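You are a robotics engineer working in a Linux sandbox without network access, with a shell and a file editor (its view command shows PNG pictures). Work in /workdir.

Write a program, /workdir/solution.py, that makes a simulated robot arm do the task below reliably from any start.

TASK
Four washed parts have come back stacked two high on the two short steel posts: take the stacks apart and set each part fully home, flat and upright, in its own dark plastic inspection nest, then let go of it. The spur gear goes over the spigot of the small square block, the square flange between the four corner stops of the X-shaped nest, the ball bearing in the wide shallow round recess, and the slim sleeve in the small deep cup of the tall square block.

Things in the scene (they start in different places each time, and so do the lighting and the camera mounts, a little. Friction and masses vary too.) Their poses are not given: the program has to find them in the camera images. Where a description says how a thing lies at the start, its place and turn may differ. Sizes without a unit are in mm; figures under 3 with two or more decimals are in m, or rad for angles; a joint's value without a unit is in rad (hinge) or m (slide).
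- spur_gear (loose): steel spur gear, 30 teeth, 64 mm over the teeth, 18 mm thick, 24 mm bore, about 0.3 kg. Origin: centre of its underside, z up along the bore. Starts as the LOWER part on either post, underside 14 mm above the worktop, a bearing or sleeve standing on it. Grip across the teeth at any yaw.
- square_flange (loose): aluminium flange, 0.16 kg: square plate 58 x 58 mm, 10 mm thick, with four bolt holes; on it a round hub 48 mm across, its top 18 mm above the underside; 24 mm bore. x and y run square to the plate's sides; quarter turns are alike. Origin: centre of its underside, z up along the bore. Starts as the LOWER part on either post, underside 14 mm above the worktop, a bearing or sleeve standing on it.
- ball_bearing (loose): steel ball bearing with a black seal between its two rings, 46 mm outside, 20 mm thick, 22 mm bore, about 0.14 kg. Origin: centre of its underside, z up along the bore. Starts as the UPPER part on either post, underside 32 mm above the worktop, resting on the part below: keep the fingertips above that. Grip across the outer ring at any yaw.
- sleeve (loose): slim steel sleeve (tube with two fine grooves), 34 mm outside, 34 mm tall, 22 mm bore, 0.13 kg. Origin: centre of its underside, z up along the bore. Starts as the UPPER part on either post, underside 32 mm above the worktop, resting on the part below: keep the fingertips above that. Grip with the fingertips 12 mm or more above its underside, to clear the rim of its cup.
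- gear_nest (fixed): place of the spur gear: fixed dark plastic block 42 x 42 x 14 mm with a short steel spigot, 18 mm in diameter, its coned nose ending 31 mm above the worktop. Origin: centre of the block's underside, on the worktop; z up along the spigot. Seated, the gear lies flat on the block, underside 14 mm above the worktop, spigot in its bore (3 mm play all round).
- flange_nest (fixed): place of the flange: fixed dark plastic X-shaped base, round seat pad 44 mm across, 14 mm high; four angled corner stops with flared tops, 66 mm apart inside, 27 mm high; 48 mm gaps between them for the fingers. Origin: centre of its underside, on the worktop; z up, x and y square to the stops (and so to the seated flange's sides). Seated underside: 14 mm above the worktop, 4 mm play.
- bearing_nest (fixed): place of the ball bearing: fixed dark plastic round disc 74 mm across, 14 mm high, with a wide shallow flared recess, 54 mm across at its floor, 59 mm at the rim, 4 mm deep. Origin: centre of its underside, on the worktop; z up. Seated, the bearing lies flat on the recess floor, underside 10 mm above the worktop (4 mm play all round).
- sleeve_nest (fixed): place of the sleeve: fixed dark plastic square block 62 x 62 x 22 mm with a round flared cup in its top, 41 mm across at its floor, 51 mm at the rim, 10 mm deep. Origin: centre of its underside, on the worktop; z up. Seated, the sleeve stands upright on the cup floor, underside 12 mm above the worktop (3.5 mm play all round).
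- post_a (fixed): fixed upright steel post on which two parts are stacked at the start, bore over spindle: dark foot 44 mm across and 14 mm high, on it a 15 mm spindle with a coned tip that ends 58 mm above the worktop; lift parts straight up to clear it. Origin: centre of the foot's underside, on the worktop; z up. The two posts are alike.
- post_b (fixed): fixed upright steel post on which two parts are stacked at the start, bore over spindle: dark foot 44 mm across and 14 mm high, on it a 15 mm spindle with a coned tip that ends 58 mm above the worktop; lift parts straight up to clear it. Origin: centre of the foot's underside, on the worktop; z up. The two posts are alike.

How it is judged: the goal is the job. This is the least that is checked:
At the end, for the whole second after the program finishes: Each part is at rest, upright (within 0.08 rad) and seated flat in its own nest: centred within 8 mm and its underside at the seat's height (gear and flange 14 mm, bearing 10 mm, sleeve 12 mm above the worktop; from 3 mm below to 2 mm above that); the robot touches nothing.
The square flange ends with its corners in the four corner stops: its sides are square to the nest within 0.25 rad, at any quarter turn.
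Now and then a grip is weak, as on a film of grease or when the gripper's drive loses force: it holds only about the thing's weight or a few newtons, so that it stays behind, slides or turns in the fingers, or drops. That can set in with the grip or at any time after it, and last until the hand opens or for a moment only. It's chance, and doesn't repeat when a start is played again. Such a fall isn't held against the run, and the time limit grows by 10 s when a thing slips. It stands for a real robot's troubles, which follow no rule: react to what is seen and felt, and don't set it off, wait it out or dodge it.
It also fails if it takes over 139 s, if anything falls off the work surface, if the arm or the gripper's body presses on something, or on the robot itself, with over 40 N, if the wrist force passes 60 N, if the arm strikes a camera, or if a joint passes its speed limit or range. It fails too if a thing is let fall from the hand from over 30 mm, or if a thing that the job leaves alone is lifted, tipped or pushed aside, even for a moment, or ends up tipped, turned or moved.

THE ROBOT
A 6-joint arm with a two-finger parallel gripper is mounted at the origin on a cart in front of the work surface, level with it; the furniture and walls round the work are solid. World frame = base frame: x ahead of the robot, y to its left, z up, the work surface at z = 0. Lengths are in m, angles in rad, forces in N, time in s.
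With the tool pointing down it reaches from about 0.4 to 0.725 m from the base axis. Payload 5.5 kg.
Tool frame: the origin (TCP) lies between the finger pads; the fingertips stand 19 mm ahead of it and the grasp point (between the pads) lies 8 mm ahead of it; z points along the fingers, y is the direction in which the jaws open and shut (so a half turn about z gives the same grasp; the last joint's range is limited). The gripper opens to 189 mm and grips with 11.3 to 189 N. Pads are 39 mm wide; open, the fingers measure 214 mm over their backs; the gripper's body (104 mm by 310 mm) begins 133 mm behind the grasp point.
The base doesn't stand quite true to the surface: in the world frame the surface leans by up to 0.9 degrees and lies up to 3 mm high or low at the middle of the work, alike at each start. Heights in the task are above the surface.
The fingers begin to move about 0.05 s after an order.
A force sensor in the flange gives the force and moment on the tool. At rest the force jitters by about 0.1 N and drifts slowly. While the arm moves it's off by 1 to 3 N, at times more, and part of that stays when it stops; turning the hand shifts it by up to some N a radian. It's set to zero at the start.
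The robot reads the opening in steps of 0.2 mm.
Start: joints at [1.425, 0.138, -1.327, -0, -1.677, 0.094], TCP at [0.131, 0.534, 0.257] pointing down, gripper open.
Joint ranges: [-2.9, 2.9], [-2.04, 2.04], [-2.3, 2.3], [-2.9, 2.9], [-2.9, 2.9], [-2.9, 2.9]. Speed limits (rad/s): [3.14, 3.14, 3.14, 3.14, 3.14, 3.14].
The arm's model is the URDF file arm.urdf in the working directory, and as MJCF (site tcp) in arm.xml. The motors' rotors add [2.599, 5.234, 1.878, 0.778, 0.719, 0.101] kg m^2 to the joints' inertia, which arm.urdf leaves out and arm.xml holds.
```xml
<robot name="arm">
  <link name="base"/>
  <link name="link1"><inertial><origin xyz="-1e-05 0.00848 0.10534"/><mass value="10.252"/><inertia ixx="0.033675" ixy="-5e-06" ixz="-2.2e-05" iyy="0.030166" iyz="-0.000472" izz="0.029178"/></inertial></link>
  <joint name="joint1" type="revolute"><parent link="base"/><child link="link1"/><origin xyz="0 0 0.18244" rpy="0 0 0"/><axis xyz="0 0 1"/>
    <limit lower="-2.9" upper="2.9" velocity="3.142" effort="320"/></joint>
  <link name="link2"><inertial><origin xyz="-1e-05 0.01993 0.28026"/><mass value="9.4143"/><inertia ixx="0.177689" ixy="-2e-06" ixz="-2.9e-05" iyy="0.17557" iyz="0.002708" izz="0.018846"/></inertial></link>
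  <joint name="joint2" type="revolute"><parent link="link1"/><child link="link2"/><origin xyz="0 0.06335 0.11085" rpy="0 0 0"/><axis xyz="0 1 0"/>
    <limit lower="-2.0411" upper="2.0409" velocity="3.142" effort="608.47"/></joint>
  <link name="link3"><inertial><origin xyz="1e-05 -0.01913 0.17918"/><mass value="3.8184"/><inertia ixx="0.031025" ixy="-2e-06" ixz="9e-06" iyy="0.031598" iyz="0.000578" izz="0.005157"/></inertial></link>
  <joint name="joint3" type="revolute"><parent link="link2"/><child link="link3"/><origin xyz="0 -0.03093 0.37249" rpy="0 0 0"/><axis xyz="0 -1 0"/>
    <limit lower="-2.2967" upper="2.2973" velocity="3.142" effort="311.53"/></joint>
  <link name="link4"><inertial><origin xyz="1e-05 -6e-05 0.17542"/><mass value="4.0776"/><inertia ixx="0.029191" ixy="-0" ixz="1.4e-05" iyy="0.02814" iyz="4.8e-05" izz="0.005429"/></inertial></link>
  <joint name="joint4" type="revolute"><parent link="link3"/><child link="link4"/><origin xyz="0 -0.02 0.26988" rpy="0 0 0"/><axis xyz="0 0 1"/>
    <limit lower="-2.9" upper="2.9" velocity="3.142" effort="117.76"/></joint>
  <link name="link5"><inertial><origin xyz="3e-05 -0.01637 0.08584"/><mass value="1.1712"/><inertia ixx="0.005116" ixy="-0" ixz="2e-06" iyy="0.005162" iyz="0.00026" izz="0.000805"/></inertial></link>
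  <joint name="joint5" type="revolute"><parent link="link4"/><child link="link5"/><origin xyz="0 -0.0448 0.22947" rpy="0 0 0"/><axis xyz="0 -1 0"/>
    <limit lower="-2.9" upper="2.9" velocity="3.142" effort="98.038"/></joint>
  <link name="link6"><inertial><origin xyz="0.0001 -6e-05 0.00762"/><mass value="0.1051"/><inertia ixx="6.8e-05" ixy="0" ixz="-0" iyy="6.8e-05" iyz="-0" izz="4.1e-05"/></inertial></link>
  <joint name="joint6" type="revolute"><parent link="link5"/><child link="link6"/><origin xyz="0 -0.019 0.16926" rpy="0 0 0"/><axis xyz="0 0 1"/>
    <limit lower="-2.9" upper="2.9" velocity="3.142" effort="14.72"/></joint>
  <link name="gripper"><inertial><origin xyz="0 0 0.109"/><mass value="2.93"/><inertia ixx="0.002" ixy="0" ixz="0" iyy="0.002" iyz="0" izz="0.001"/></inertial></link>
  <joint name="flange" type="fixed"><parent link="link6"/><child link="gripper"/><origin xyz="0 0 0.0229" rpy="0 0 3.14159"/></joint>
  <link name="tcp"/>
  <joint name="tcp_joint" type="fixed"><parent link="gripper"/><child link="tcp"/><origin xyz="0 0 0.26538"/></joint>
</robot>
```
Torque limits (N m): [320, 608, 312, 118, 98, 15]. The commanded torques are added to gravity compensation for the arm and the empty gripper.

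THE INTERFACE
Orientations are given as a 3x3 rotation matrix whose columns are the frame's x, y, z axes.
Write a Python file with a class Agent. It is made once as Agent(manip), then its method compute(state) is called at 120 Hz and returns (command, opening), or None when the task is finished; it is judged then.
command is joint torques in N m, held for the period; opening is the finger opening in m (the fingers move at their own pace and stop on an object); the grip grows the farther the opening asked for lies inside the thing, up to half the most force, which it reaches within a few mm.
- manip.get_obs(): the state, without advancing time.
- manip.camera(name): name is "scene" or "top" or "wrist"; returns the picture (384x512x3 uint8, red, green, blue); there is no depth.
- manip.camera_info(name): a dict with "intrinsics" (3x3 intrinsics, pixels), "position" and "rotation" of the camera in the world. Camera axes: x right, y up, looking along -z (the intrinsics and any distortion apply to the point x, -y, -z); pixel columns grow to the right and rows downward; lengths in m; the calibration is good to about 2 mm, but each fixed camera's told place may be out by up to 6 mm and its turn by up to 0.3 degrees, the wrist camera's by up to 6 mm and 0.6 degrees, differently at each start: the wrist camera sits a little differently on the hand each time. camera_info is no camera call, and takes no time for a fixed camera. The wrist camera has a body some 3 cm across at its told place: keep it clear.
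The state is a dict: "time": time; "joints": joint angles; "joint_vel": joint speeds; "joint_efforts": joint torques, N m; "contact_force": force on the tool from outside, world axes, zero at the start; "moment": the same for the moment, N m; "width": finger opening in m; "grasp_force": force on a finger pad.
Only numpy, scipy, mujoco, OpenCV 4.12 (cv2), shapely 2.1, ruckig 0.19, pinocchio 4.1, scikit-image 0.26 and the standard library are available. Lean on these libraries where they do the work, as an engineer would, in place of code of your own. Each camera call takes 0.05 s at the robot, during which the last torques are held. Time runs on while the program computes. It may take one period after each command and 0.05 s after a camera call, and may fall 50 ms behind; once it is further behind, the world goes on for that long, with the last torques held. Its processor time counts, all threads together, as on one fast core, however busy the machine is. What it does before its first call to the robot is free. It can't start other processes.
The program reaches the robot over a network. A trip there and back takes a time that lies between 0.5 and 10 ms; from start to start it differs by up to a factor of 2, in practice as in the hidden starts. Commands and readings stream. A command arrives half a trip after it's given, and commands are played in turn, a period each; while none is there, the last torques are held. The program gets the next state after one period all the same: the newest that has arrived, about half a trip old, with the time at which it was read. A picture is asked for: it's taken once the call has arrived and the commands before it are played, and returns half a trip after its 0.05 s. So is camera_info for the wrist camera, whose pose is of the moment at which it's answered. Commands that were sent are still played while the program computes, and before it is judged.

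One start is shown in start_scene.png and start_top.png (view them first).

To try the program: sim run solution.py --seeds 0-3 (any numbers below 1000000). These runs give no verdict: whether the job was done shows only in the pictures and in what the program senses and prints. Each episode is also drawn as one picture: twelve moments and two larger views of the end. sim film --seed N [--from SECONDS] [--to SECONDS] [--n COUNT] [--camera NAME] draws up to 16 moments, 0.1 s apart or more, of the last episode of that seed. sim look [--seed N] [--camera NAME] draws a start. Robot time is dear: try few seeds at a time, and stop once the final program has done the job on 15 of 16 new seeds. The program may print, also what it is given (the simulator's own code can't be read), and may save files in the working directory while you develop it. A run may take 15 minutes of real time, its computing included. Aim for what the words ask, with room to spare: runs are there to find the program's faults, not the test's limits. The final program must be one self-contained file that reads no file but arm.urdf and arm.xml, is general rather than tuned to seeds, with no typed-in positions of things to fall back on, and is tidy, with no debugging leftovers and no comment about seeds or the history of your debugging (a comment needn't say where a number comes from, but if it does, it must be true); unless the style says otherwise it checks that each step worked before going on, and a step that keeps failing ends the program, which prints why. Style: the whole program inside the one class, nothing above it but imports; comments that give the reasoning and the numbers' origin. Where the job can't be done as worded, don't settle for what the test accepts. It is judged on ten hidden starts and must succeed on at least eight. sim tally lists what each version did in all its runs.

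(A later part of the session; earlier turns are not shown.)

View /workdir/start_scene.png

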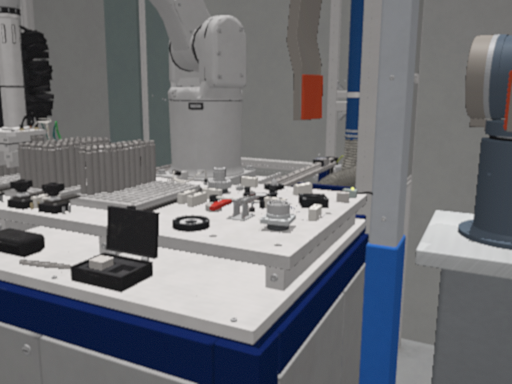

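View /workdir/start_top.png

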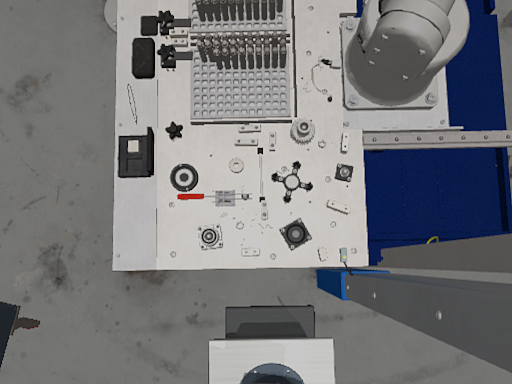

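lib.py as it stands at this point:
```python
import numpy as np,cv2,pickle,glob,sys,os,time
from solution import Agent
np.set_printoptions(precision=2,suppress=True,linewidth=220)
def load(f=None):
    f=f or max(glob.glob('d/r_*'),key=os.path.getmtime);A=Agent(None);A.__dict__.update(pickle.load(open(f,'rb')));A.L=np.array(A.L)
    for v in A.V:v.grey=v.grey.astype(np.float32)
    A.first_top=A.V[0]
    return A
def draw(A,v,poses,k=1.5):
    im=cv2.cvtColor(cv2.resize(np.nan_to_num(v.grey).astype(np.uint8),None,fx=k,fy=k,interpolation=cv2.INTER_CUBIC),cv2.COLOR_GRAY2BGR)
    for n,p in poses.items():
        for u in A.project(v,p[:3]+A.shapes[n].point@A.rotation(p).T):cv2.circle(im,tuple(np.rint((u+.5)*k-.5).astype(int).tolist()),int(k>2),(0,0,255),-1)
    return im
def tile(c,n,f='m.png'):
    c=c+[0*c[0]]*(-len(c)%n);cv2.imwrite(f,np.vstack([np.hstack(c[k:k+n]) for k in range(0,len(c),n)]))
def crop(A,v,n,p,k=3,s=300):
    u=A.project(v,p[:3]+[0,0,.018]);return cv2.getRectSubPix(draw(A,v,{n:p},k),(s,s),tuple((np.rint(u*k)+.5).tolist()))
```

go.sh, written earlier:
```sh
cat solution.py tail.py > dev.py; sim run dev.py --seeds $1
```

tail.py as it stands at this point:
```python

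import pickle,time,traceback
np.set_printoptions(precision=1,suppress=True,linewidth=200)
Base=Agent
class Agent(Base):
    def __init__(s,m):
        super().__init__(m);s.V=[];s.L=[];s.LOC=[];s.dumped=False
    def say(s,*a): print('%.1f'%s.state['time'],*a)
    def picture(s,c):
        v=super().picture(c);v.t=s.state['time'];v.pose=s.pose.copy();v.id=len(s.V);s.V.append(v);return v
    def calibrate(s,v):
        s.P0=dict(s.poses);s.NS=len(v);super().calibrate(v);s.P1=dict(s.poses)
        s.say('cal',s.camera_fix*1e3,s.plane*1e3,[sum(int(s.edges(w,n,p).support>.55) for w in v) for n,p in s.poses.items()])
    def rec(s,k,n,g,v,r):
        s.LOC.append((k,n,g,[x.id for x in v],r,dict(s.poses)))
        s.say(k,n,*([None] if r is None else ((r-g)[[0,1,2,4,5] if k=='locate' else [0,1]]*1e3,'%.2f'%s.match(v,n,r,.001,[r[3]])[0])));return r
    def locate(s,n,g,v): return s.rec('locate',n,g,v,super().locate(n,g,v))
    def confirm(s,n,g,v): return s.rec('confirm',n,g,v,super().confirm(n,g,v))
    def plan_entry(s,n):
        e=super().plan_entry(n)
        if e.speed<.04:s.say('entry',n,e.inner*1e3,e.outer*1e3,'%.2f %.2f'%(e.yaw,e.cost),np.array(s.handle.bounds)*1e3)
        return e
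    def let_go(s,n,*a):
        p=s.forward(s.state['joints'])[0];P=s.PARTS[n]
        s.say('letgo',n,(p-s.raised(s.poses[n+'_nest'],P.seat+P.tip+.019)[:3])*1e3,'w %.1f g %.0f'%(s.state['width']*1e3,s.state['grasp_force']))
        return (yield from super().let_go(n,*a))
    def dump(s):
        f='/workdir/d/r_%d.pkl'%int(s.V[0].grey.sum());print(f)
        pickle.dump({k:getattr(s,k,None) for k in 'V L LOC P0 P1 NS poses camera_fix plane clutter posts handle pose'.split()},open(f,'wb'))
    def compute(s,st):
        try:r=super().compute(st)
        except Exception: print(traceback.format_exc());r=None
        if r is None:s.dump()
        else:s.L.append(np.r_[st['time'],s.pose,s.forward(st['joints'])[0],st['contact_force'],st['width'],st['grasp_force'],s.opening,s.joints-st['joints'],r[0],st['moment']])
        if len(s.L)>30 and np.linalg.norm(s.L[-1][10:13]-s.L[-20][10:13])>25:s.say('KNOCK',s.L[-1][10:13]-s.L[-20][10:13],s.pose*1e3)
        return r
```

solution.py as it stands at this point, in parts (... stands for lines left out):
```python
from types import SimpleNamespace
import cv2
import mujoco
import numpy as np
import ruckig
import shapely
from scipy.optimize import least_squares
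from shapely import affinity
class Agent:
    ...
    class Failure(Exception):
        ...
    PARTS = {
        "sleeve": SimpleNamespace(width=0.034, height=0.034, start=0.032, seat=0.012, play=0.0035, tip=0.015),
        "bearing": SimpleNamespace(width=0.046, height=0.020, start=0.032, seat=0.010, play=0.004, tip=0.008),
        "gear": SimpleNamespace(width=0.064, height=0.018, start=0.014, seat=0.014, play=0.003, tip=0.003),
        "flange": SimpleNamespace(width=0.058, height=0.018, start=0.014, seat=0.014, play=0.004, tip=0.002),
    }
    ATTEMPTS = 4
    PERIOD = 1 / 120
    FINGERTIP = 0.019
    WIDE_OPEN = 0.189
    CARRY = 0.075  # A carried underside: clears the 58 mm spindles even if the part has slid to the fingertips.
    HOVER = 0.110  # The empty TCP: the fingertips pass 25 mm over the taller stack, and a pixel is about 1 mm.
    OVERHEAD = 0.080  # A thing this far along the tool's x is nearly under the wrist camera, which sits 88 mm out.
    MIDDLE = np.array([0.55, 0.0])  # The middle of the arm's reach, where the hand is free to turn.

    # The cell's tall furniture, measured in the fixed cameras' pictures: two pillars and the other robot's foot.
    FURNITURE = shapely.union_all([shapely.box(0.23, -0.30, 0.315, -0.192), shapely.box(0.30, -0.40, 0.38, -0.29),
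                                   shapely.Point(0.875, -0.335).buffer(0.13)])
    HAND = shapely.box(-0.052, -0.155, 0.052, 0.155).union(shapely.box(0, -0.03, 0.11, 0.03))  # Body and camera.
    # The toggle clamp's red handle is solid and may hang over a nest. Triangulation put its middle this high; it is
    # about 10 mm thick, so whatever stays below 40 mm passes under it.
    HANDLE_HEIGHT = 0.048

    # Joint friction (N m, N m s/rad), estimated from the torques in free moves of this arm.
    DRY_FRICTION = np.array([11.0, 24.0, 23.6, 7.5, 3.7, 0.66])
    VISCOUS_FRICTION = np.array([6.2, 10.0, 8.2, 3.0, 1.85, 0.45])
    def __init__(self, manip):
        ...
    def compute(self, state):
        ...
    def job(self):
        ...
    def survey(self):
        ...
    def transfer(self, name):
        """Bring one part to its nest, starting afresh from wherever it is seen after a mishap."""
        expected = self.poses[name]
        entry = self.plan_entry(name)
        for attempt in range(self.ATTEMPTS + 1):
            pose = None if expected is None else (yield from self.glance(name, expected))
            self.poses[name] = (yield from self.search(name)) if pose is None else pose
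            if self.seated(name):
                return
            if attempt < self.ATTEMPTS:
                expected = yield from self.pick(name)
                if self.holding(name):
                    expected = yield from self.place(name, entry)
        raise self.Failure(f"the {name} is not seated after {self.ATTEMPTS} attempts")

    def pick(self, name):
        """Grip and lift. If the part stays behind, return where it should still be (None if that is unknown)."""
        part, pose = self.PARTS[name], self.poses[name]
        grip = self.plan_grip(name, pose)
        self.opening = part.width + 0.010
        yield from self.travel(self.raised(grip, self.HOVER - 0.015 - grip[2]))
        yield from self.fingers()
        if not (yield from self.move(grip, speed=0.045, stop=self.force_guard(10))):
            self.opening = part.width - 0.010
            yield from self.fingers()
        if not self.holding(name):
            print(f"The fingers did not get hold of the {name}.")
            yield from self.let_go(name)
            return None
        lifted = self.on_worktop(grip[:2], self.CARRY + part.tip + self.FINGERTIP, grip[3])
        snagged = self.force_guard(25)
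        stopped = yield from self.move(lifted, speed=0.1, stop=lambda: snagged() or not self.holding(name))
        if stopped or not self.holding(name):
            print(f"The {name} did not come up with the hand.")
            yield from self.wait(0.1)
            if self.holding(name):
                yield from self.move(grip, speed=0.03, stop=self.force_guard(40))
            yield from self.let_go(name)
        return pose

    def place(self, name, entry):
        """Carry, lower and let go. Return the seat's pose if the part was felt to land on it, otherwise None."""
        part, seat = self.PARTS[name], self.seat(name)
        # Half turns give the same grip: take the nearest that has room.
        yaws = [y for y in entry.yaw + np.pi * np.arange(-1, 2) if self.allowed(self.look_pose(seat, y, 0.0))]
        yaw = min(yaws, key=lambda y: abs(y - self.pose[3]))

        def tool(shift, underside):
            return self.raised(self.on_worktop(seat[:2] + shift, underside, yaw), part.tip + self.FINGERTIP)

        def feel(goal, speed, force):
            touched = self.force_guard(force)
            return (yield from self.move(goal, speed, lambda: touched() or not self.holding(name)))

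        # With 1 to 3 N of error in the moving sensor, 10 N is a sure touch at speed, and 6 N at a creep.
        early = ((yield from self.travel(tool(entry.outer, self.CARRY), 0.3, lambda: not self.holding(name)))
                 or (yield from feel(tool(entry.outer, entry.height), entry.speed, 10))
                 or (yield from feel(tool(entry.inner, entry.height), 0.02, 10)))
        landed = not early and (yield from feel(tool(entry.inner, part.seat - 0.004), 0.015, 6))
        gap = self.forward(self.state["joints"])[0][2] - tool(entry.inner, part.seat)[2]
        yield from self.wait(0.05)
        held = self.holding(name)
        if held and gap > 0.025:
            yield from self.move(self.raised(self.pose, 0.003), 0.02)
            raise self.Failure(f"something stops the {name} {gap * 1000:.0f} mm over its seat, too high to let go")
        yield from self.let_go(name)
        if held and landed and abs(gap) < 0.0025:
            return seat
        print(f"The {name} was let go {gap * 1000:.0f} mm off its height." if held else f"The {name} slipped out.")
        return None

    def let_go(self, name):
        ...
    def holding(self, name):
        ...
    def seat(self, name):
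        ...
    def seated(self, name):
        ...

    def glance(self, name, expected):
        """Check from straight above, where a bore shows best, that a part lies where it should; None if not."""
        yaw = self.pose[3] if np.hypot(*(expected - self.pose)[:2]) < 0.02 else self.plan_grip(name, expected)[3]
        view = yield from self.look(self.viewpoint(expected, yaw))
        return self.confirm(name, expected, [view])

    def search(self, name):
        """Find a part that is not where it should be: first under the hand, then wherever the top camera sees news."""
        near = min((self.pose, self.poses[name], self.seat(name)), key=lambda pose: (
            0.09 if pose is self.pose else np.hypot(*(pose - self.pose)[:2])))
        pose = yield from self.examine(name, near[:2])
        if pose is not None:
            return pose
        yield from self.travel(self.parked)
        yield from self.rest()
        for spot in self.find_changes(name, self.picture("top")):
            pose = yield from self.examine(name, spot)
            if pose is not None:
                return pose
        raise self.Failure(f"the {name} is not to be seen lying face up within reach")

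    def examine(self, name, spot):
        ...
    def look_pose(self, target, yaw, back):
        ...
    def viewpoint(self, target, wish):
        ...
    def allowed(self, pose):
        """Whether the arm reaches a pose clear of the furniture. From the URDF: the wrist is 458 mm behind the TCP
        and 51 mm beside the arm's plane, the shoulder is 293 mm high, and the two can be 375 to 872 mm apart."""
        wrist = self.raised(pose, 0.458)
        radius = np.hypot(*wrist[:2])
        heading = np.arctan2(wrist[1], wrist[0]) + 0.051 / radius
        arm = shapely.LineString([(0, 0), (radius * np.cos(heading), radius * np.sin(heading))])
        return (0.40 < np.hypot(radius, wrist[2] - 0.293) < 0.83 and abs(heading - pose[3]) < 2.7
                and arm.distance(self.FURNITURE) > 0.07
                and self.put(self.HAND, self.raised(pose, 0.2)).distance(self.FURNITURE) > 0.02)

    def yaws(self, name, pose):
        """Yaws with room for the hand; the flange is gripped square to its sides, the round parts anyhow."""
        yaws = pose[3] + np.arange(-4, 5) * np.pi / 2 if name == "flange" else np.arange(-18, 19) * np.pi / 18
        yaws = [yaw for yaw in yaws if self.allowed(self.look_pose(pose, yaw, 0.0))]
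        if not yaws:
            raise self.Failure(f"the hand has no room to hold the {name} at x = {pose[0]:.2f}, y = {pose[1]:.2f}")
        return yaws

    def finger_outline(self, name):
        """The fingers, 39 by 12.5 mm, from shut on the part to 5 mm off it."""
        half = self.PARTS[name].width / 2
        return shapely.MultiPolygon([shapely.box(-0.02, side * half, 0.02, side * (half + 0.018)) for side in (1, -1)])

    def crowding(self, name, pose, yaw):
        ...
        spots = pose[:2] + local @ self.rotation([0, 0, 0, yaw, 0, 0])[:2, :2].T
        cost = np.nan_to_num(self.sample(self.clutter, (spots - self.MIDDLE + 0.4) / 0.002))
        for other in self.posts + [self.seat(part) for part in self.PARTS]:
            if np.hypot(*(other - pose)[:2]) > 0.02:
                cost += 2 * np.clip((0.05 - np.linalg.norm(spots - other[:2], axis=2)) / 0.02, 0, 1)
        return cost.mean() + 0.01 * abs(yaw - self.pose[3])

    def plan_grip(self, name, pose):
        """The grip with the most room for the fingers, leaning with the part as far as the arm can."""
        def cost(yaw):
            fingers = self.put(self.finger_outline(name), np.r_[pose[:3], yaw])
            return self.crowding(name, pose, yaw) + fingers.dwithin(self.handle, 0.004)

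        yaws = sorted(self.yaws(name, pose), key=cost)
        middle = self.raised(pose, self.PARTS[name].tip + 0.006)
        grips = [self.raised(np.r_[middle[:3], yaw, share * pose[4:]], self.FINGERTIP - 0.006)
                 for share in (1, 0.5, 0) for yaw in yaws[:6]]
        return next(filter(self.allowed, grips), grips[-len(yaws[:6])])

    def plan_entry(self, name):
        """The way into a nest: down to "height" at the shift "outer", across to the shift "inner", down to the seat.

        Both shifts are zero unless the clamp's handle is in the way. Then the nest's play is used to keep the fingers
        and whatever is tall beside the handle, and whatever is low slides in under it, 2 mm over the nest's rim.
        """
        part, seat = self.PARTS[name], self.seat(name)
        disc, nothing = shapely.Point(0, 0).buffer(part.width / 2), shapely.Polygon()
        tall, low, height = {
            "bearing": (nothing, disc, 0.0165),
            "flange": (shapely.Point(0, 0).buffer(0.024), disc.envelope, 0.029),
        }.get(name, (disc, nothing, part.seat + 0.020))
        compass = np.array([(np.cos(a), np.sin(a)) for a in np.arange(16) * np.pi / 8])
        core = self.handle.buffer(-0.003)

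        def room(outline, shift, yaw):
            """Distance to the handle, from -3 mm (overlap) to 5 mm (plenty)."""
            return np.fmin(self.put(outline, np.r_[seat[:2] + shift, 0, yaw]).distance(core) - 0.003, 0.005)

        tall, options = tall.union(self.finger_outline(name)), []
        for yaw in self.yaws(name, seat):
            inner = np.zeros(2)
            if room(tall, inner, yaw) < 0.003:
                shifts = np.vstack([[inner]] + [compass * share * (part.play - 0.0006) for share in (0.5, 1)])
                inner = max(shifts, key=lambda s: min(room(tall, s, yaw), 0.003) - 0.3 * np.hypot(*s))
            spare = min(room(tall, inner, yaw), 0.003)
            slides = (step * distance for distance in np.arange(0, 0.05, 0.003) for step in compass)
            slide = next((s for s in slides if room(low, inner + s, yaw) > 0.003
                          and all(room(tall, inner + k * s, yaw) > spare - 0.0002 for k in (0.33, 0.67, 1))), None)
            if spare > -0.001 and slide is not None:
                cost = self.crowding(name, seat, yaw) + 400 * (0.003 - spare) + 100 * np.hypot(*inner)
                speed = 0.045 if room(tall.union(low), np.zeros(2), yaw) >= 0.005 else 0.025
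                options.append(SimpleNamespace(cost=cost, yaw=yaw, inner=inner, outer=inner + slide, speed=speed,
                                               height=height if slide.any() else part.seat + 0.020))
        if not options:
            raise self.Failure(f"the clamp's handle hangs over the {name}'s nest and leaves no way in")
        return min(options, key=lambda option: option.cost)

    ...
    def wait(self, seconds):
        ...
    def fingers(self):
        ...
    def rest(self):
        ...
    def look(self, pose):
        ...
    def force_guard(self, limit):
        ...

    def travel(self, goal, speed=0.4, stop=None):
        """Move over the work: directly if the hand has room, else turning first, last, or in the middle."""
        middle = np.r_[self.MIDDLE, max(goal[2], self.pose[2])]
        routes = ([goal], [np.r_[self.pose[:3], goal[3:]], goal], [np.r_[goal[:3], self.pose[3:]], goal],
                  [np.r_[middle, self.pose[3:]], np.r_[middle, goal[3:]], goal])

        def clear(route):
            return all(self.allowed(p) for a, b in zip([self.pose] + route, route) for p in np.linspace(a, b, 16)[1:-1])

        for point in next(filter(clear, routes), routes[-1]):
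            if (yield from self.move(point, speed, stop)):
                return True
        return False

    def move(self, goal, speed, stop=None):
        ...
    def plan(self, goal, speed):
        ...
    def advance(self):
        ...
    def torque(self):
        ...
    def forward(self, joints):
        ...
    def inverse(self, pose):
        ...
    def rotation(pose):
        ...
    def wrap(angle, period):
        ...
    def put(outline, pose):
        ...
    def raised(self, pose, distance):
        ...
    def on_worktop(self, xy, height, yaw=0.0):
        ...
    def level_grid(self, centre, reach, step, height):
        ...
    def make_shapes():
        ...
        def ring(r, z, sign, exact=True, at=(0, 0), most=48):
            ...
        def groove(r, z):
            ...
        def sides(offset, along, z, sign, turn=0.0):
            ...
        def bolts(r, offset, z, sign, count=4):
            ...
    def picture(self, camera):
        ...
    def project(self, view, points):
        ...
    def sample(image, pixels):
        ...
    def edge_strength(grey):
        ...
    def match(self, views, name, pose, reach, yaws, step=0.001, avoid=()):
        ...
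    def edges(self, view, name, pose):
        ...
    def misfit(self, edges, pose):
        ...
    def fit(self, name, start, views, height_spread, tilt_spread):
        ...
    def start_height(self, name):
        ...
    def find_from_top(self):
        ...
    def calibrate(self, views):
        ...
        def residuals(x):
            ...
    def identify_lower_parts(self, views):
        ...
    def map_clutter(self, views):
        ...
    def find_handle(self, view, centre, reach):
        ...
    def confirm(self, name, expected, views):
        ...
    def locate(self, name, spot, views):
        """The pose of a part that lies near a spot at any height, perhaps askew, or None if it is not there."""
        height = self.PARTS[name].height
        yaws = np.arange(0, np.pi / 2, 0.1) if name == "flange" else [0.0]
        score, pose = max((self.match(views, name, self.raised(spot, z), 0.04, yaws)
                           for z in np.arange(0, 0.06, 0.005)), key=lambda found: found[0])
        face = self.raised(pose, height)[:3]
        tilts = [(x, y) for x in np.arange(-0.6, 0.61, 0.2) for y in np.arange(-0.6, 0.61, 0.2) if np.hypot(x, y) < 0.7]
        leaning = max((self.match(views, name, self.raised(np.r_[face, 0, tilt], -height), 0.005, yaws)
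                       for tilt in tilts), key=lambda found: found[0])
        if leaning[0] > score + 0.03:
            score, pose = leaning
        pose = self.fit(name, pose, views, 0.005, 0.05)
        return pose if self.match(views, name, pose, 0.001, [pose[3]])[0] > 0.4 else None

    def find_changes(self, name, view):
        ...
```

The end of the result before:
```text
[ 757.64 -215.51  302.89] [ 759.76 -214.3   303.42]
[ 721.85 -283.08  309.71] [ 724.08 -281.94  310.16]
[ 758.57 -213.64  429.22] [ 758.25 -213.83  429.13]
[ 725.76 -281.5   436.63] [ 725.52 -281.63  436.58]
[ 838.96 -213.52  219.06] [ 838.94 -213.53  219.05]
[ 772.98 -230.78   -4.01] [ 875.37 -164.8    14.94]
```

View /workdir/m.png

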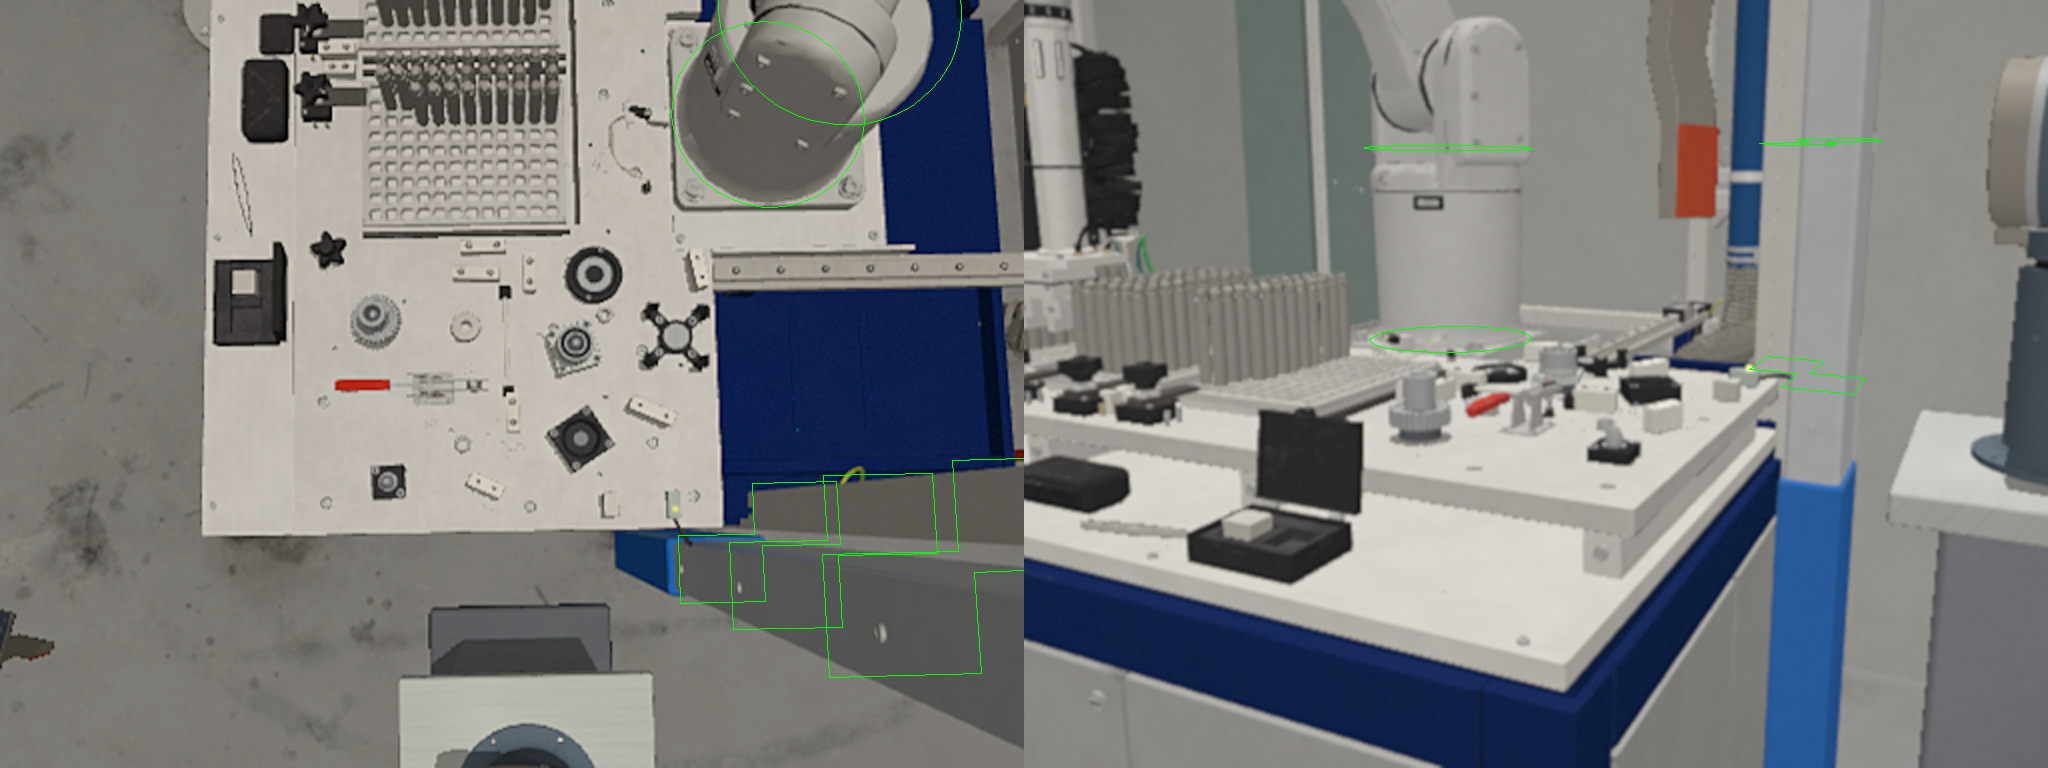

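```bash
cd /workdir; python3 - <<'E'
s=open('solution.py').read()
a=s.index("    # The cell's tall");b=s.index("    HAND =")
s=s[:a]+'''    # Keep-out for the cell's tall furniture, measured in the fixed cameras' pictures: two pillars, and the other
    # robot's round foot with the shoulder housing that juts out over it.
    FURNITURE = shapely.union_all([
        shapely.box(0.23, -0.30, 0.315, -0.192), shapely.box(0.30, -0.40, 0.38, -0.29),
        shapely.Point(0.865, -0.325).buffer(0.13).union(shapely.MultiPoint([(0.77, -0.19), (0.71, -0.305)])).convex_hull])
'''+s[b:]
open('solution.py','w').write(s)
E
cat > tk.py <<'E'
from lib import *
import shapely
ALL=pickle.load(open('d/all.pkl','rb'));rng=np.random.default_rng(0);worst=1;Q=[]
for s,P in enumerate(ALL):
    A=Agent(None);A.poses=P;A.clutter=np.zeros((400,400),np.float32);A.handle=shapely.box(.508,.165,.522,.233);A.pose=np.r_[.131,.534,.257,1.33,0,0];A.joints=np.array([1.425,.138,-1.327,0,-1.677,.094])
    def move(g,*a):
        global worst
        for p in np.linspace(A.pose,g,30):
            d=A.put(A.HAND,p).distance(A.FURNITURE);worst=min(worst,d);A.joints=A.inverse(p);Q.append(A.joints)
            if d<.012:print(s,'close',d,A.pose,g);break
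        A.pose=g;return False;yield
    A.move=move
    for n in ('sleeve','bearing'):
        bad=0
        for y in np.arange(0,1.57,.05):
            try:A.yaws('flange',np.r_[P[n][:3],y,0,0])
            except A.Failure:bad+=1
        if bad:print(s,n,'bad flange yaws',bad,P[n][:2])
    for n in A.PARTS:
        t=time.process_time()
        try:
            e=A.plan_entry(n)
            if e.speed<.04:print(s,n,e.inner*1e3,e.outer*1e3,round(e.cost,2),round(time.process_time()-t,2))
        except A.Failure as f:print(s,f)
    for n in rng.permutation(list(P)):
        list(A.travel(A.viewpoint(P[n],rng.uniform(-2,2))));list(A.travel(A.look_pose(P[n],rng.choice(A.yaws('gear',P[n])),0)))
print(worst,np.min(Q,0),np.max(Q,0))
E
python3 tk.py
```

```text
2 sleeve bad flange yaws 2 [ 0.6  -0.19]
6 gear [0. 0.] [0. 0.] 0.0 0.02
8 the clamp's handle hangs over the flange's nest and leaves no way in
11 sleeve [0. 0.] [0. 0.] 0.0 0.02
12 bearing bad flange yaws 23 [ 0.67 -0.16]
13 bearing bad flange yaws 18 [ 0.69 -0.14]
15 sleeve bad flange yaws 9 [ 0.45 -0.18]
19 the clamp's handle hangs over the sleeve's nest and leaves no way in
22 sleeve bad flange yaws 12 [ 0.7  -0.12]
22 flange [-3.4  0. ] [-7.64  4.24] 1.14 0.01
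26 the clamp's handle hangs over the sleeve's nest and leaves no way in
26 the hand has no room to hold the flange at x = 0.46, y = -0.18
27 sleeve bad flange yaws 2 [ 0.69 -0.1 ]
27 the clamp's handle hangs over the sleeve's nest and leaves no way in
31 sleeve [0. 0.] [0. 0.] 0.0 0.04
34 bearing bad flange yaws 12 [ 0.66 -0.13]
38 the hand has no room to hold the gear at x = 0.68, y = -0.19
Traceback (most recent call last):
  File "/workdir/tk.py", line 26, in <module>
    list(A.travel(A.viewpoint(P[n],rng.uniform(-2,2))));list(A.travel(A.look_pose(P[n],rng.choice(A.yaws('gear',P[n])),0)))
                                                                                                  ~~~~~~^^^^^^^^^^^^^
  File "/workdir/solution.py", line 277, in yaws
    raise self.Failure(f"the hand has no room to hold the {name} at x = {pose[0]:.2f}, y = {pose[1]:.2f}")
solution.Agent.Failure: the hand has no room to hold the gear at x = 0.68, y = -0.19
```

```bash
cd /workdir; cat solution.py > pr.py; cat >> pr.py <<'E'

Base=Agent
np.set_printoptions(precision=1,suppress=True,linewidth=200)
class Agent(Base):
    def job(s):
        s.joints=s.state['joints'].copy();p,R=s.forward(s.joints);s.pose=np.r_[p,np.arctan2(R[1,0],R[0,0]),0,0];yield
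        n=np.array([.9,-.436])
        for xy,yaw,d in [((.665,-.19),2.6,n),((.69,-.115),1.57,(0,-1)),((.59,-.175),1.115,n),((.615,-.125),.52,n),((.58,-.21),1.8,n),((.49,-.185),1.57,(-1,0)),((.59,-.175),-2.03,n),((.615,-.125),-2.62,n)]:
            d=np.array(d);a=np.r_[xy,.11,yaw,0,0]
            yield from s.move(np.r_[.55,-.05,.11,yaw,0,0],.4);yield from s.move(a,.2);yield from s.wait(.2)
            f=s.state['contact_force'].copy();b=a.copy();b[:2]+=d*(.045 if xy[0]>.5 else .035)
            hit=yield from s.move(b,.015,s.force_guard(6));p=s.forward(s.state['joints'])[0]
            print(hit,p*1e3,yaw,s.state['contact_force']-f,np.array(s.put(shapely.box(-.052,-.155,.052,.155),np.r_[p,yaw]).exterior.coords)[:4].ravel()*1e3)
            yield from s.move(a,.2);yield from s.move(np.r_[.55,-.05,.11,yaw,0,0],.4)
E
sim run pr.py --seeds 4
```

```text
seed 4: ran (44.83 s)
  peaks (forces smoothed over 0.04 s; joint_speed as a share of its limit): {'wrist_N': 13.73, 'joint_speed': 0.65}
  printed:
    True [ 698.7 -206.4  109.9] 2.6 [-1.9  1.7 -1.3] [ 734.   -46.7  574.2 -312.4  663.3 -366.   823.1 -100.3]
    False [ 690.  -159.9  110. ] 1.57 [ 0.5  1.6 -0.6] [ 845.  -108.   535.  -107.7  535.  -211.7  845.  -212. ]
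    True [ 602.5 -181.1  110. ] 1.115 [-9.7  5.   0.5] [ 764.6 -202.6  486.2  -66.2  440.5 -159.6  718.8 -296. ]
    True [ 634.7 -134.6  110. ] 0.52 [-6.6  2.7 -0.6] [ 756.9 -243.2  602.8   25.8  512.6  -25.9  666.6 -294.9]
    True [ 600.8 -220.1  109.9] 1.8 [-2.9  2.7 -0.9] [ 740.  -134.2  438.1 -204.6  461.7 -305.9  763.6 -235.5]
    True [ 465.6 -185.   110.2] 1.57 [ 3.4 -3.3  2.8] [ 620.6 -133.1  310.6 -132.9  310.5 -236.9  620.5 -237.1]
    True [ 602.5 -181.1  110. ] -2.03 [-9.3  4.9  0.5] [ 440.5 -159.   718.4 -296.4  764.5 -203.2  486.6  -65.8]
    True [ 634.6 -134.5  110. ] -2.62 [-6.6  3.4  0.5] [ 512.3  -26.   666.8 -294.8  757.  -243.   602.5   25.8]
seed 4 drawn, picture: /workdir/pics/film_16_4.png
1 run
```

```bash
cd /workdir; python3 - <<'E'
s=open('solution.py').read()
def rep(a,b):
    global s
    assert s.count(a)==1,a
    s=s.replace(a,b)
a=s.index("    # Keep-out for");b=s.index("    # The toggle clamp's red")
s=s[:a]+'''    # The cell's tall furniture: two pillars, and the other robot's round foot with the housing that juts out over it.
    # Triangulated in the fixed cameras' pictures; the near pillar and the housing's face were checked by touch.
    FURNITURE = shapely.union_all([
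        shapely.box(0.23, -0.30, 0.312, -0.192), shapely.box(0.30, -0.40, 0.38, -0.29),
        shapely.MultiPoint([(0.763, -0.203), (0.712, -0.308)]).union(shapely.Point(0.87, -0.33).buffer(0.125)).convex_hull])
    # The gripper's body, with its rounded corners, and the wrist camera, seen from above.
    HAND = shapely.box(-0.032, -0.135, 0.032, 0.135).buffer(0.02, quad_segs=3).union(shapely.box(0, -0.03, 0.115, 0.03))
'''+s[b:]
rep('''        return (0.40 < np.hypot(radius, wrist[2] - 0.293) < 0.83 and abs(heading - pose[3]) < 2.7
                and arm.distance(self.FURNITURE) > 0.07
                and self.put(self.HAND, self.raised(pose, 0.2)).distance(self.FURNITURE) > 0.02)
''','''        body = (self.put(self.HAND, self.raised(pose, back)) for back in (0.125, 0.265))
        return (0.40 < np.hypot(radius, wrist[2] - 0.293) < 0.83 and abs(heading - pose[3]) < 2.8
                and arm.distance(self.FURNITURE) > 0.07 and all(end.distance(self.FURNITURE) > 0.01 for end in body))
''')
a=s.index("    def yaws(");b=s.index("    def finger_outline")
s=s[:a]+'''    def grip_pose(self, name, pose, yaw, lean=0.0):
        """The tool's pose on a part. Flat pads hold as well when the hand leans about the line between them."""
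        tilt = pose[4:] + lean * np.array([-np.sin(yaw), np.cos(yaw)])
        pivot = self.raised(pose, self.PARTS[name].tip + 0.005)[:3]
        return self.raised(np.r_[pivot, yaw, tilt], self.FINGERTIP - 0.005)

    def yaws(self, name, pose, lean=0.0):
        """Yaws with room for the hand; the flange is gripped square to its sides, the round parts anyhow."""
        yaws = pose[3] + np.arange(-4, 5) * np.pi / 2 if name == "flange" else np.arange(-24, 25) * np.pi / 24
        return [yaw for yaw in yaws if self.allowed(self.grip_pose(name, pose, yaw, lean))]

'''+s[b:]
a=s.index("    def plan_grip(");b=s.index('''        """The way into a nest''')
s=s[:a]+'''    def plan_carry(self, name):
        """Choose the grip and the way into the nest. Beside the furniture neither of the flange's two grips may
        have room: then the hand leans away from it, and has to lean the same at both ends of the way."""
        for lean in (0.0, 0.12, -0.12, 0.24, -0.24) if name == "flange" else (0.0,):
            yaw, entry = self.grip_yaw(name, self.poses[name], lean), self.plan_entry(name, lean)
            if yaw is not None and entry is not None:
                return yaw, entry
        if entry is None:
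            raise self.Failure(f"the clamp's handle or the furniture leaves no way into the {name}'s nest")
        raise self.Failure(f"the hand has no room to grip the {name} where it lies")

    def grip_yaw(self, name, pose, lean=0.0):
        """The yaw with the most room for the fingers; None if the hand has no room at any."""
        def cost(yaw):
            fingers = self.put(self.finger_outline(name), np.r_[pose[:3], yaw])
            return self.crowding(name, pose, yaw) + fingers.dwithin(self.handle, 0.004)

        return min(self.yaws(name, pose, lean), key=cost, default=None)

    def plan_entry(self, name, lean):
'''+s[b:]
rep("for yaw in self.yaws(name, seat):","for yaw in self.yaws(name, seat, lean):")
rep('''                options.append(SimpleNamespace(cost=cost, yaw=yaw, inner=inner, outer=inner + slide, speed=speed,
                                               height=height if slide.any() else part.seat + 0.020))
        if not options:
            raise self.Failure(f"the clamp's handle hangs over the {name}'s nest and leaves no way in")
        return min(options, key=lambda option: option.cost)
''','''                options.append(SimpleNamespace(cost=cost, yaw=yaw, lean=lean, inner=inner, outer=inner + slide,
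                                               speed=speed, height=height if slide.any() else part.seat + 0.020))
        return min(options, key=lambda option: option.cost, default=None)
''')
rep("tall, options = tall.union(self.finger_outline(name)), []","tall, options = tall.union(self.finger_outline(name).buffer(0.04 * abs(lean))), []")
rep('''        entry = self.plan_entry(name)
''','')
rep('''                expected = yield from self.pick(name)
''','''                yaw, entry = self.plan_carry(name)
                expected = yield from self.pick(name, yaw, entry.lean)
''')
rep("def pick(self, name):","def pick(self, name, yaw, lean):")
rep("grip = self.plan_grip(name, pose)\n","grip = self.grip_pose(name, pose, yaw, lean)\n")
rep("self.travel(self.raised(grip, self.HOVER - 0.015 - grip[2]))","self.travel(self.grip_pose(name, self.raised(pose, self.HOVER - 0.01 - grip[2]), yaw, lean))")
rep("self.on_worktop(grip[:2], self.CARRY + part.tip + self.FINGERTIP, grip[3])","self.grip_pose(name, self.on_worktop(pose[:2], self.CARRY), yaw, lean)")
a=s.index("        # Half turns give");b=s.index("        def feel(")
s=s[:a]+'''        alike = [yaw for yaw in entry.yaw + np.pi * np.arange(-1, 2)  # Half turns give the same grip.
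                 if self.allowed(self.grip_pose(name, seat, yaw, entry.lean))]
        nearest = min(alike, key=lambda yaw: abs(yaw - self.pose[3]))

        def tool(shift, underside):
            return self.grip_pose(name, self.on_worktop(seat[:2] + shift, underside), nearest, entry.lean)

'''+s[b:]
rep('''        yaw = self.pose[3] if np.hypot(*(expected - self.pose)[:2]) < 0.02 else self.plan_grip(name, expected)[3]
        view = yield from self.look(self.viewpoint(expected, yaw))
''','''        view = yield from self.look(self.viewpoint(expected, self.pose[3]))
''')
rep("np.linspace(a, b, 16)","np.linspace(a, b, 40)")
open('solution.py','w').write(s)
t=open('tail.py').read().replace("plan_entry(s,n)","plan_entry(s,n,l)").replace("plan_entry(n)","plan_entry(n,l)").replace("if e.speed<.04:s.say('entry',n,","if e and (e.speed<.04 or l):s.say('entry',n,l,");open('tail.py','w').write(t)
E
cat > tk.py <<'E'
from lib import *
import shapely
ALL=pickle.load(open('d/all.pkl','rb'));rng=np.random.default_rng(0);worst=1;Q=[]
for s,P in enumerate(ALL):
    A=Agent(None);A.poses=P;A.clutter=np.zeros((400,400),np.float32);A.handle=shapely.box(.508,.165,.522,.233);A.pose=np.r_[.131,.534,.257,1.33,0,0];A.joints=np.array([1.425,.138,-1.327,0,-1.677,.094])
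    def move(g,*a):
        global worst
        for p in np.linspace(A.pose,g,60):
            d=A.put(A.HAND,A.raised(p,.2)).distance(A.FURNITURE);worst=min(worst,d);A.joints=A.inverse(p);Q.append(A.joints)
            if d<.007:print(s,'close',d,A.pose,g);break
        A.pose=g;return False;yield
    A.move=move
    for n in rng.permutation(list(P)):
        list(A.travel(A.viewpoint(P[n],rng.uniform(-2,2))))
    for n in ('sleeve','bearing'):
        bad=sum(not any(A.yaws('flange',np.r_[P[n][:3],y,0,0],l) and A.yaws('flange',A.seat('flange'),l) for l in (0,.12,-.12,.24,-.24)) for y in np.arange(0,1.57,.05))
        if bad:print(s,n,'bad flange yaws',bad,P[n][:2],P['flange_nest'][:2])
    P['gear']=P['sleeve'];P['flange']=P['bearing']+[0,0,0,rng.uniform(0,1.5),0,0]
    for n in A.PARTS:
        t=time.process_time()
        try:
            y,e=A.plan_carry(n)
            if e.outer.any() or e.lean:print(s,n,e.lean,e.inner*1e3,e.outer*1e3,round(e.cost,2),round(time.process_time()-t,2))
            for p,y in ((P[n],y),(A.seat(n),e.yaw)):
                list(A.travel(A.grip_pose(n,A.on_worktop(p[:2],.075),y,e.lean)));list(A.travel(A.viewpoint(p,y)))
        except A.Failure as f:print(s,f)
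print(worst,np.min(Q,0),np.max(Q,0))
t=time.process_time();[A.allowed(A.pose) for _ in range(100)];print(time.process_time()-t)
E
python3 tk.py
```

```text
8 the clamp's handle or the furniture leaves no way into the flange's nest
13 bearing bad flange yaws 2 [ 0.69 -0.14] [ 0.44 -0.09]
13 flange -0.24 [0. 0.] [0. 0.] 0.02 0.02
19 the clamp's handle or the furniture leaves no way into the sleeve's nest
22 flange 0.0 [-3.4  0. ] [-7.64  4.24] 1.13 0.01
26 the clamp's handle or the furniture leaves no way into the sleeve's nest
26 flange 0.12 [0. 0.] [0. 0.] 0.0 0.01
27 the clamp's handle or the furniture leaves no way into the sleeve's nest
39 gear 0.0 [2.4 0. ] [2.4 0. ] 0.48 0.07
49 close 0.006235502525146024 [ 0.59 -0.26  0.11  0.69  0.    0.  ] [0.55 0.   0.11 0.69 0.   0.  ]
53 close 0.005849396481942226 [0.55 0.   0.11 0.56 0.   0.  ] [ 0.6  -0.25  0.11  0.56  0.    0.  ]
53 close 0.00575598844116514 [ 0.6  -0.25  0.11  0.56  0.    0.  ] [0.55 0.   0.11 0.56 0.   0.  ]
58 bearing 0.0 [0. 0.] [10.33 24.94] 0.0 0.2
59 gear 0.0 [-2.4  0. ] [-2.4  0. ] 1.06 0.08
60 bearing 0.0 [0. 0.] [ 0. 21.] 0.01 0.17
61 bearing 0.0 [0. 0.] [9. 0.] 0.02 0.12
63 sleeve bad flange yaws 14 [ 0.67 -0.19] [ 0.43 -0.07]
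66 bearing bad flange yaws 10 [ 0.68 -0.18] [0.57 0.22]
66 flange 0.12 [0. 0.] [0. 0.] 0.01 0.01
68 sleeve 0.0 [2.9 0. ] [2.9 0. ] 0.29 0.07
73 gear 0.0 [-2.22  0.92] [-2.22  0.92] 1.17 0.07
77 flange -0.12 [0. 0.] [0. 0.] 0.0 0.01
94 the clamp's handle or the furniture leaves no way into the sleeve's nest
99 flange 0.0 [3.4 0. ] [12.4  0. ] 0.36 0.01
101 bearing bad flange yaws 10 [ 0.66 -0.19] [ 0.61 -0.08]
106 the clamp's handle or the furniture leaves no way into the gear's nest
108 sleeve bad flange yaws 9 [ 0.66 -0.2 ] [ 0.52 -0.11]
108 close 0.006980099349876149 [0.55 0.   0.11 0.63 0.   0.  ] [ 0.59 -0.25  0.11  0.63  0.    0.  ]
108 close 0.006148523975586139 [ 0.59 -0.25  0.11  0.63  0.    0.  ] [0.55 0.   0.11 0.63 0.   0.  ]
108 close 0.006980099349876149 [0.55 0.   0.11 0.63 0.   0.  ] [ 0.59 -0.25  0.11  0.63  0.    0.  ]
108 close 0.006148523975586139 [ 0.59 -0.25  0.11  0.63  0.    0.  ] [0.55 0.   0.11 0.63 0.   0.  ]
0.00575598844116514 [-0.36 -0.58 -2.16 -0.23 -1.68 -2.8 ] [ 1.42  0.74 -0.84  0.06 -1.11  2.77]
0.00959518700000217
```

```bash
cd /workdir; python3 - <<'E'
s=open('solution.py').read()
def rep(a,b):
    global s
    assert s.count(a)==1,a
    s=s.replace(a,b)
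rep("(0.0, 0.12, -0.12, 0.24, -0.24)","(0.0, 0.1, -0.1, 0.2, -0.2, 0.3, -0.3)")
a=s.index('''        """Move over the work''');b=s.index("        def clear(route)")
s=s[:a]+'''        """Move over the work: directly if the hand has room, else turning first, last, or in the middle, which is
        reached along the lane between the pillars and the other robot."""
        leave, arrive = (np.r_[self.MIDDLE[0], pose[1:]] for pose in (self.pose, goal))
        turn = [np.r_[self.MIDDLE, pose[2:]] for pose in (self.pose, goal)]
        routes = ([goal], [np.r_[self.pose[:3], goal[3:]], goal], [np.r_[goal[:3], self.pose[3:]], goal],
                  [*turn, goal], [leave, *turn, arrive, goal])

'''+s[b:]
rep('''        near = min((self.pose, self.poses[name], self.seat(name)), key=lambda pose: (
            0.09 if pose is self.pose else np.hypot(*(pose - self.pose)[:2])))
        pose = yield from self.examine(name, near[:2])
''','''        pose = yield from self.examine(name, likely[:2])
''')
rep("def search(self, name):","def search(self, name, likely):")
rep("first under the hand, then wherever the top camera sees news","at the likely spot, or where the top camera sees a change")
rep('''            self.poses[name] = (yield from self.search(name)) if pose is None else pose
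''','''            if pose is None:
                pose = yield from self.search(name, self.pose if expected is None else expected)
            self.poses[name] = pose
''')
rep('''        if not (yield from self.move(grip, speed=0.045, stop=self.force_guard(10))):
''','''        if (yield from self.move(grip, speed=0.045, stop=self.force_guard(10))):
            yield from self.move(self.raised(self.pose, 0.003), speed=0.045)
        if self.pose[2] < grip[2] + 0.004:  # A touch in the last few mm still leaves enough to grip.
''')
rep('''        return pose if self.match(views, name, pose, 0.001, [pose[3]])[0] > 0.4 else None
''','''        if self.match(views, name, pose, 0.001, [pose[3]])[0] < 0.4:
            return None
        # If it is about flat on the worktop or on its post, those heights are known better than they are seen.
        for level in (0.0, self.PARTS[name].start):
            flat = self.on_worktop(pose[:2], level, pose[3])
            if abs(pose[2] - flat[2]) < 0.002 and np.hypot(*(pose - flat)[4:]) < 0.1:
                return self.fit(name, flat, views, 1e-4, 1e-3)
        return pose
''')
open('solution.py','w').write(s)
E
python3 tk.py | grep -v '\] \[.*\] [0-9]'; sh go.sh 4,22,60,73
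```

```text
8 the clamp's handle or the furniture leaves no way into the flange's nest
13 bearing bad flange yaws 2 [ 0.69 -0.14] [ 0.44 -0.09]
19 the clamp's handle or the furniture leaves no way into the sleeve's nest
26 the clamp's handle or the furniture leaves no way into the sleeve's nest
27 the clamp's handle or the furniture leaves no way into the sleeve's nest
63 sleeve bad flange yaws 14 [ 0.67 -0.19] [ 0.43 -0.07]
66 bearing bad flange yaws 10 [ 0.68 -0.18] [0.57 0.22]
94 the clamp's handle or the furniture leaves no way into the sleeve's nest
101 bearing bad flange yaws 10 [ 0.66 -0.19] [ 0.61 -0.08]
106 the clamp's handle or the furniture leaves no way into the gear's nest
108 sleeve bad flange yaws 9 [ 0.66 -0.2 ] [ 0.52 -0.11]
0.010030462811715735 [-0.36 -0.58 -2.16 -0.28 -1.68 -2.8 ] [ 1.42  0.74 -0.84  0.05 -1.29  2.77]
0.012145345000007524
seed 4: ran (60.68 s, 4.78 s of it while the program computed)
  peaks (forces smoothed over 0.04 s; joint_speed as a share of its limit): {'wrist_N': 12.79, 'joint_speed': 0.66}
  printed:
    15.3 cal [-0.7 -3.3  1.5  4.8 -1.1 -5.4  1.   0.6] [ -1.    0.7 -14.8] [6, 2, 7, 8, 10, 6]
    19.0 confirm sleeve [ 0.  -0.3] 0.92
    25.6 letgo sleeve [0.1 0.2 0.1] w 32.0 g 95
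    27.3 confirm sleeve [0.1 0.1] 1.00
    28.8 confirm bearing [0.1 0.1] 1.00
    35.5 letgo bearing [-0.1  0.3 -0.1] w 44.1 g 94
    37.3 confirm bearing [0.  0.5] 1.00
    38.5 confirm gear [ 0.  -0.3] 0.97
    46.9 letgo gear [ 0.   0.2 -0.1] w 63.4 g 95
    48.8 confirm gear [-0.  -0.1] 0.83
    49.7 confirm flange [1.1 0.5] 0.87
    57.0 KNOCK [-5.1  1.9 24.7] [ 447.3 -121.3   35.8 1413.8  -14.8   -0.7]
    57.1 letgo flange [0.  0.2 0.3] w 57.6 g 94
    59.1 confirm flange [-0.1 -0.3] 0.74
    All four parts are seated.
    /workdir/d/r_25005908.pkl
seed 22: ran (67.16 s, 4.5 s of it while the program computed)
  peaks (forces smoothed over 0.04 s; joint_speed as a share of its limit): {'wrist_N': 11.75, 'joint_speed': 0.66}
  printed:
    15.9 cal [-0.8  1.6  2.2 -3.   2.3 -4.3  7.   3.9] [ -0.6  -3.  -15.3] [2, 9, 4, 6, 9, 6]
    21.6 confirm sleeve [ 0.  -0.2] 0.91
    29.6 letgo sleeve [ 0.1  0.2 -0.3] w 32.2 g 95
    31.4 confirm sleeve [0.  0.2] 1.00
    32.4 confirm bearing [ 0.  -0.1] 1.00
    39.9 letgo bearing [ 0.1 -0.1  0.6] w 44.9 g 95
    41.7 confirm bearing [-0.2 -0.4] 1.00
    43.2 confirm gear [ 0.1 -0.2] 0.95
    51.9 letgo gear [ 0.1  0.2 -0.1] w 62.9 g 95
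    53.7 confirm gear [0.1 0.3] 0.91
    54.6 confirm flange [ 0.1 -1.2] 0.88
    54.6 entry flange 0.0 [-3.4  0. ] [-7.6  4.2] 0.36 0.96 [506.5 164.3 523.2 233.5]
    63.7 letgo flange [-3.4  0.1  0.2] w 57.4 g 94
    65.6 confirm flange [-3.9 -0.1] 0.88
    All four parts are seated.
    /workdir/d/r_25002512.pkl
seed 60: ran (76.08 s, 9.14 s of it while the program computed)
  peaks (forces smoothed over 0.04 s; joint_speed as a share of its limit): {'wrist_N': 12.44, 'joint_speed': 0.63}
  printed:
    15.7 cal [-4.  -5.2 -0.8  0.2  1.5  5.6  2.5  4.8] [  0.2  -2.6 -14.7] [3, 4, 5, 5, 4, 8]
    21.1 confirm sleeve [0.  0.1] 0.93
    27.8 letgo sleeve [0.1 0.2 0.1] w 32.3 g 95
    30.3 confirm sleeve [0.3 0.2] 1.00
    31.2 confirm bearing [0.  0.2] 1.00
    31.2 entry bearing 0.0 [0. 0.] [22.2  9.2] 0.92 0.54 [506.4 164.3 523.6 234.6]
    41.9 letgo bearing [ 0.  -0.  -0.1] w 44.7 g 95
    43.7 confirm bearing [-0.5 -0.4] 0.84
    45.1 confirm gear [-0.1 -0.5] 0.89
    52.3 letgo gear [ 0.2 -0.3  0.3] w 61.9 g 95
    54.1 confirm gear [-0.2 -0.6] 0.94
    55.5 confirm flange [ 0.1 -0.2] 0.89
    66.4 letgo flange [ 0.2  0.2 -3.8] w 57.9 g 27
    The flange was let go -4 mm off its height.
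    69.9 locate flange [-0.2  0.1 14.  -0.   0. ] 0.92
    All four parts are seated.
    /workdir/d/r_23342576.pkl
seed 73: ran (69.74 s, 4.81 s of it while the program computed)
  peaks (forces smoothed over 0.04 s; joint_speed as a share of its limit): {'wrist_N': 13.64, 'joint_speed': 0.66}
  printed:
    15.4 cal [ -1.   -3.1  -2.4   1.1 -10.7   2.6   1.4   0.9] [  0.7   0.5 -11.7] [5, 5, 5, 6, 4, 10]
    21.1 confirm sleeve [0. 0.] 0.93
    27.8 letgo sleeve [-0.   0.3  0.2] w 32.7 g 95
    29.7 confirm sleeve [-0.3  0.7] 1.00
    31.7 confirm bearing [0.1 0.1] 1.00
    39.6 letgo bearing [0.  0.2 4.4] w 43.7 g 95
    The bearing was let go 4 mm off its height.
    44.8 locate bearing [  0.3  -0.5  10.2 -24.7  -2.3] 1.00
    46.1 confirm gear [-0.2 -0.4] 0.97
    46.1 entry gear 0.0 [-2.2  0.9] [-2.2  0.9] -0.52 0.84 [507.7 164.3 522.5 233.5]
    54.7 letgo gear [-2.   0.7 -0.7] w 63.2 g 95
    56.5 confirm gear [-2.1  0.8] 0.97
    58.2 confirm flange [ 0.  -0.3] 0.93
    66.3 letgo flange [ 0.  -0.  -0.9] w 57.4 g 94
    68.2 confirm flange [-0.1  0.1] 0.84
    All four parts are seated.
    /workdir/d/r_24599888.pkl
seed 4 drawn, picture: /workdir/pics/film_20_4.png
seed 22 drawn, picture: /workdir/pics/film_20_22.png
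seed 60 drawn, picture: /workdir/pics/film_20_60.png
seed 73 drawn, picture: /workdir/pics/film_20_73.png
4 run
```

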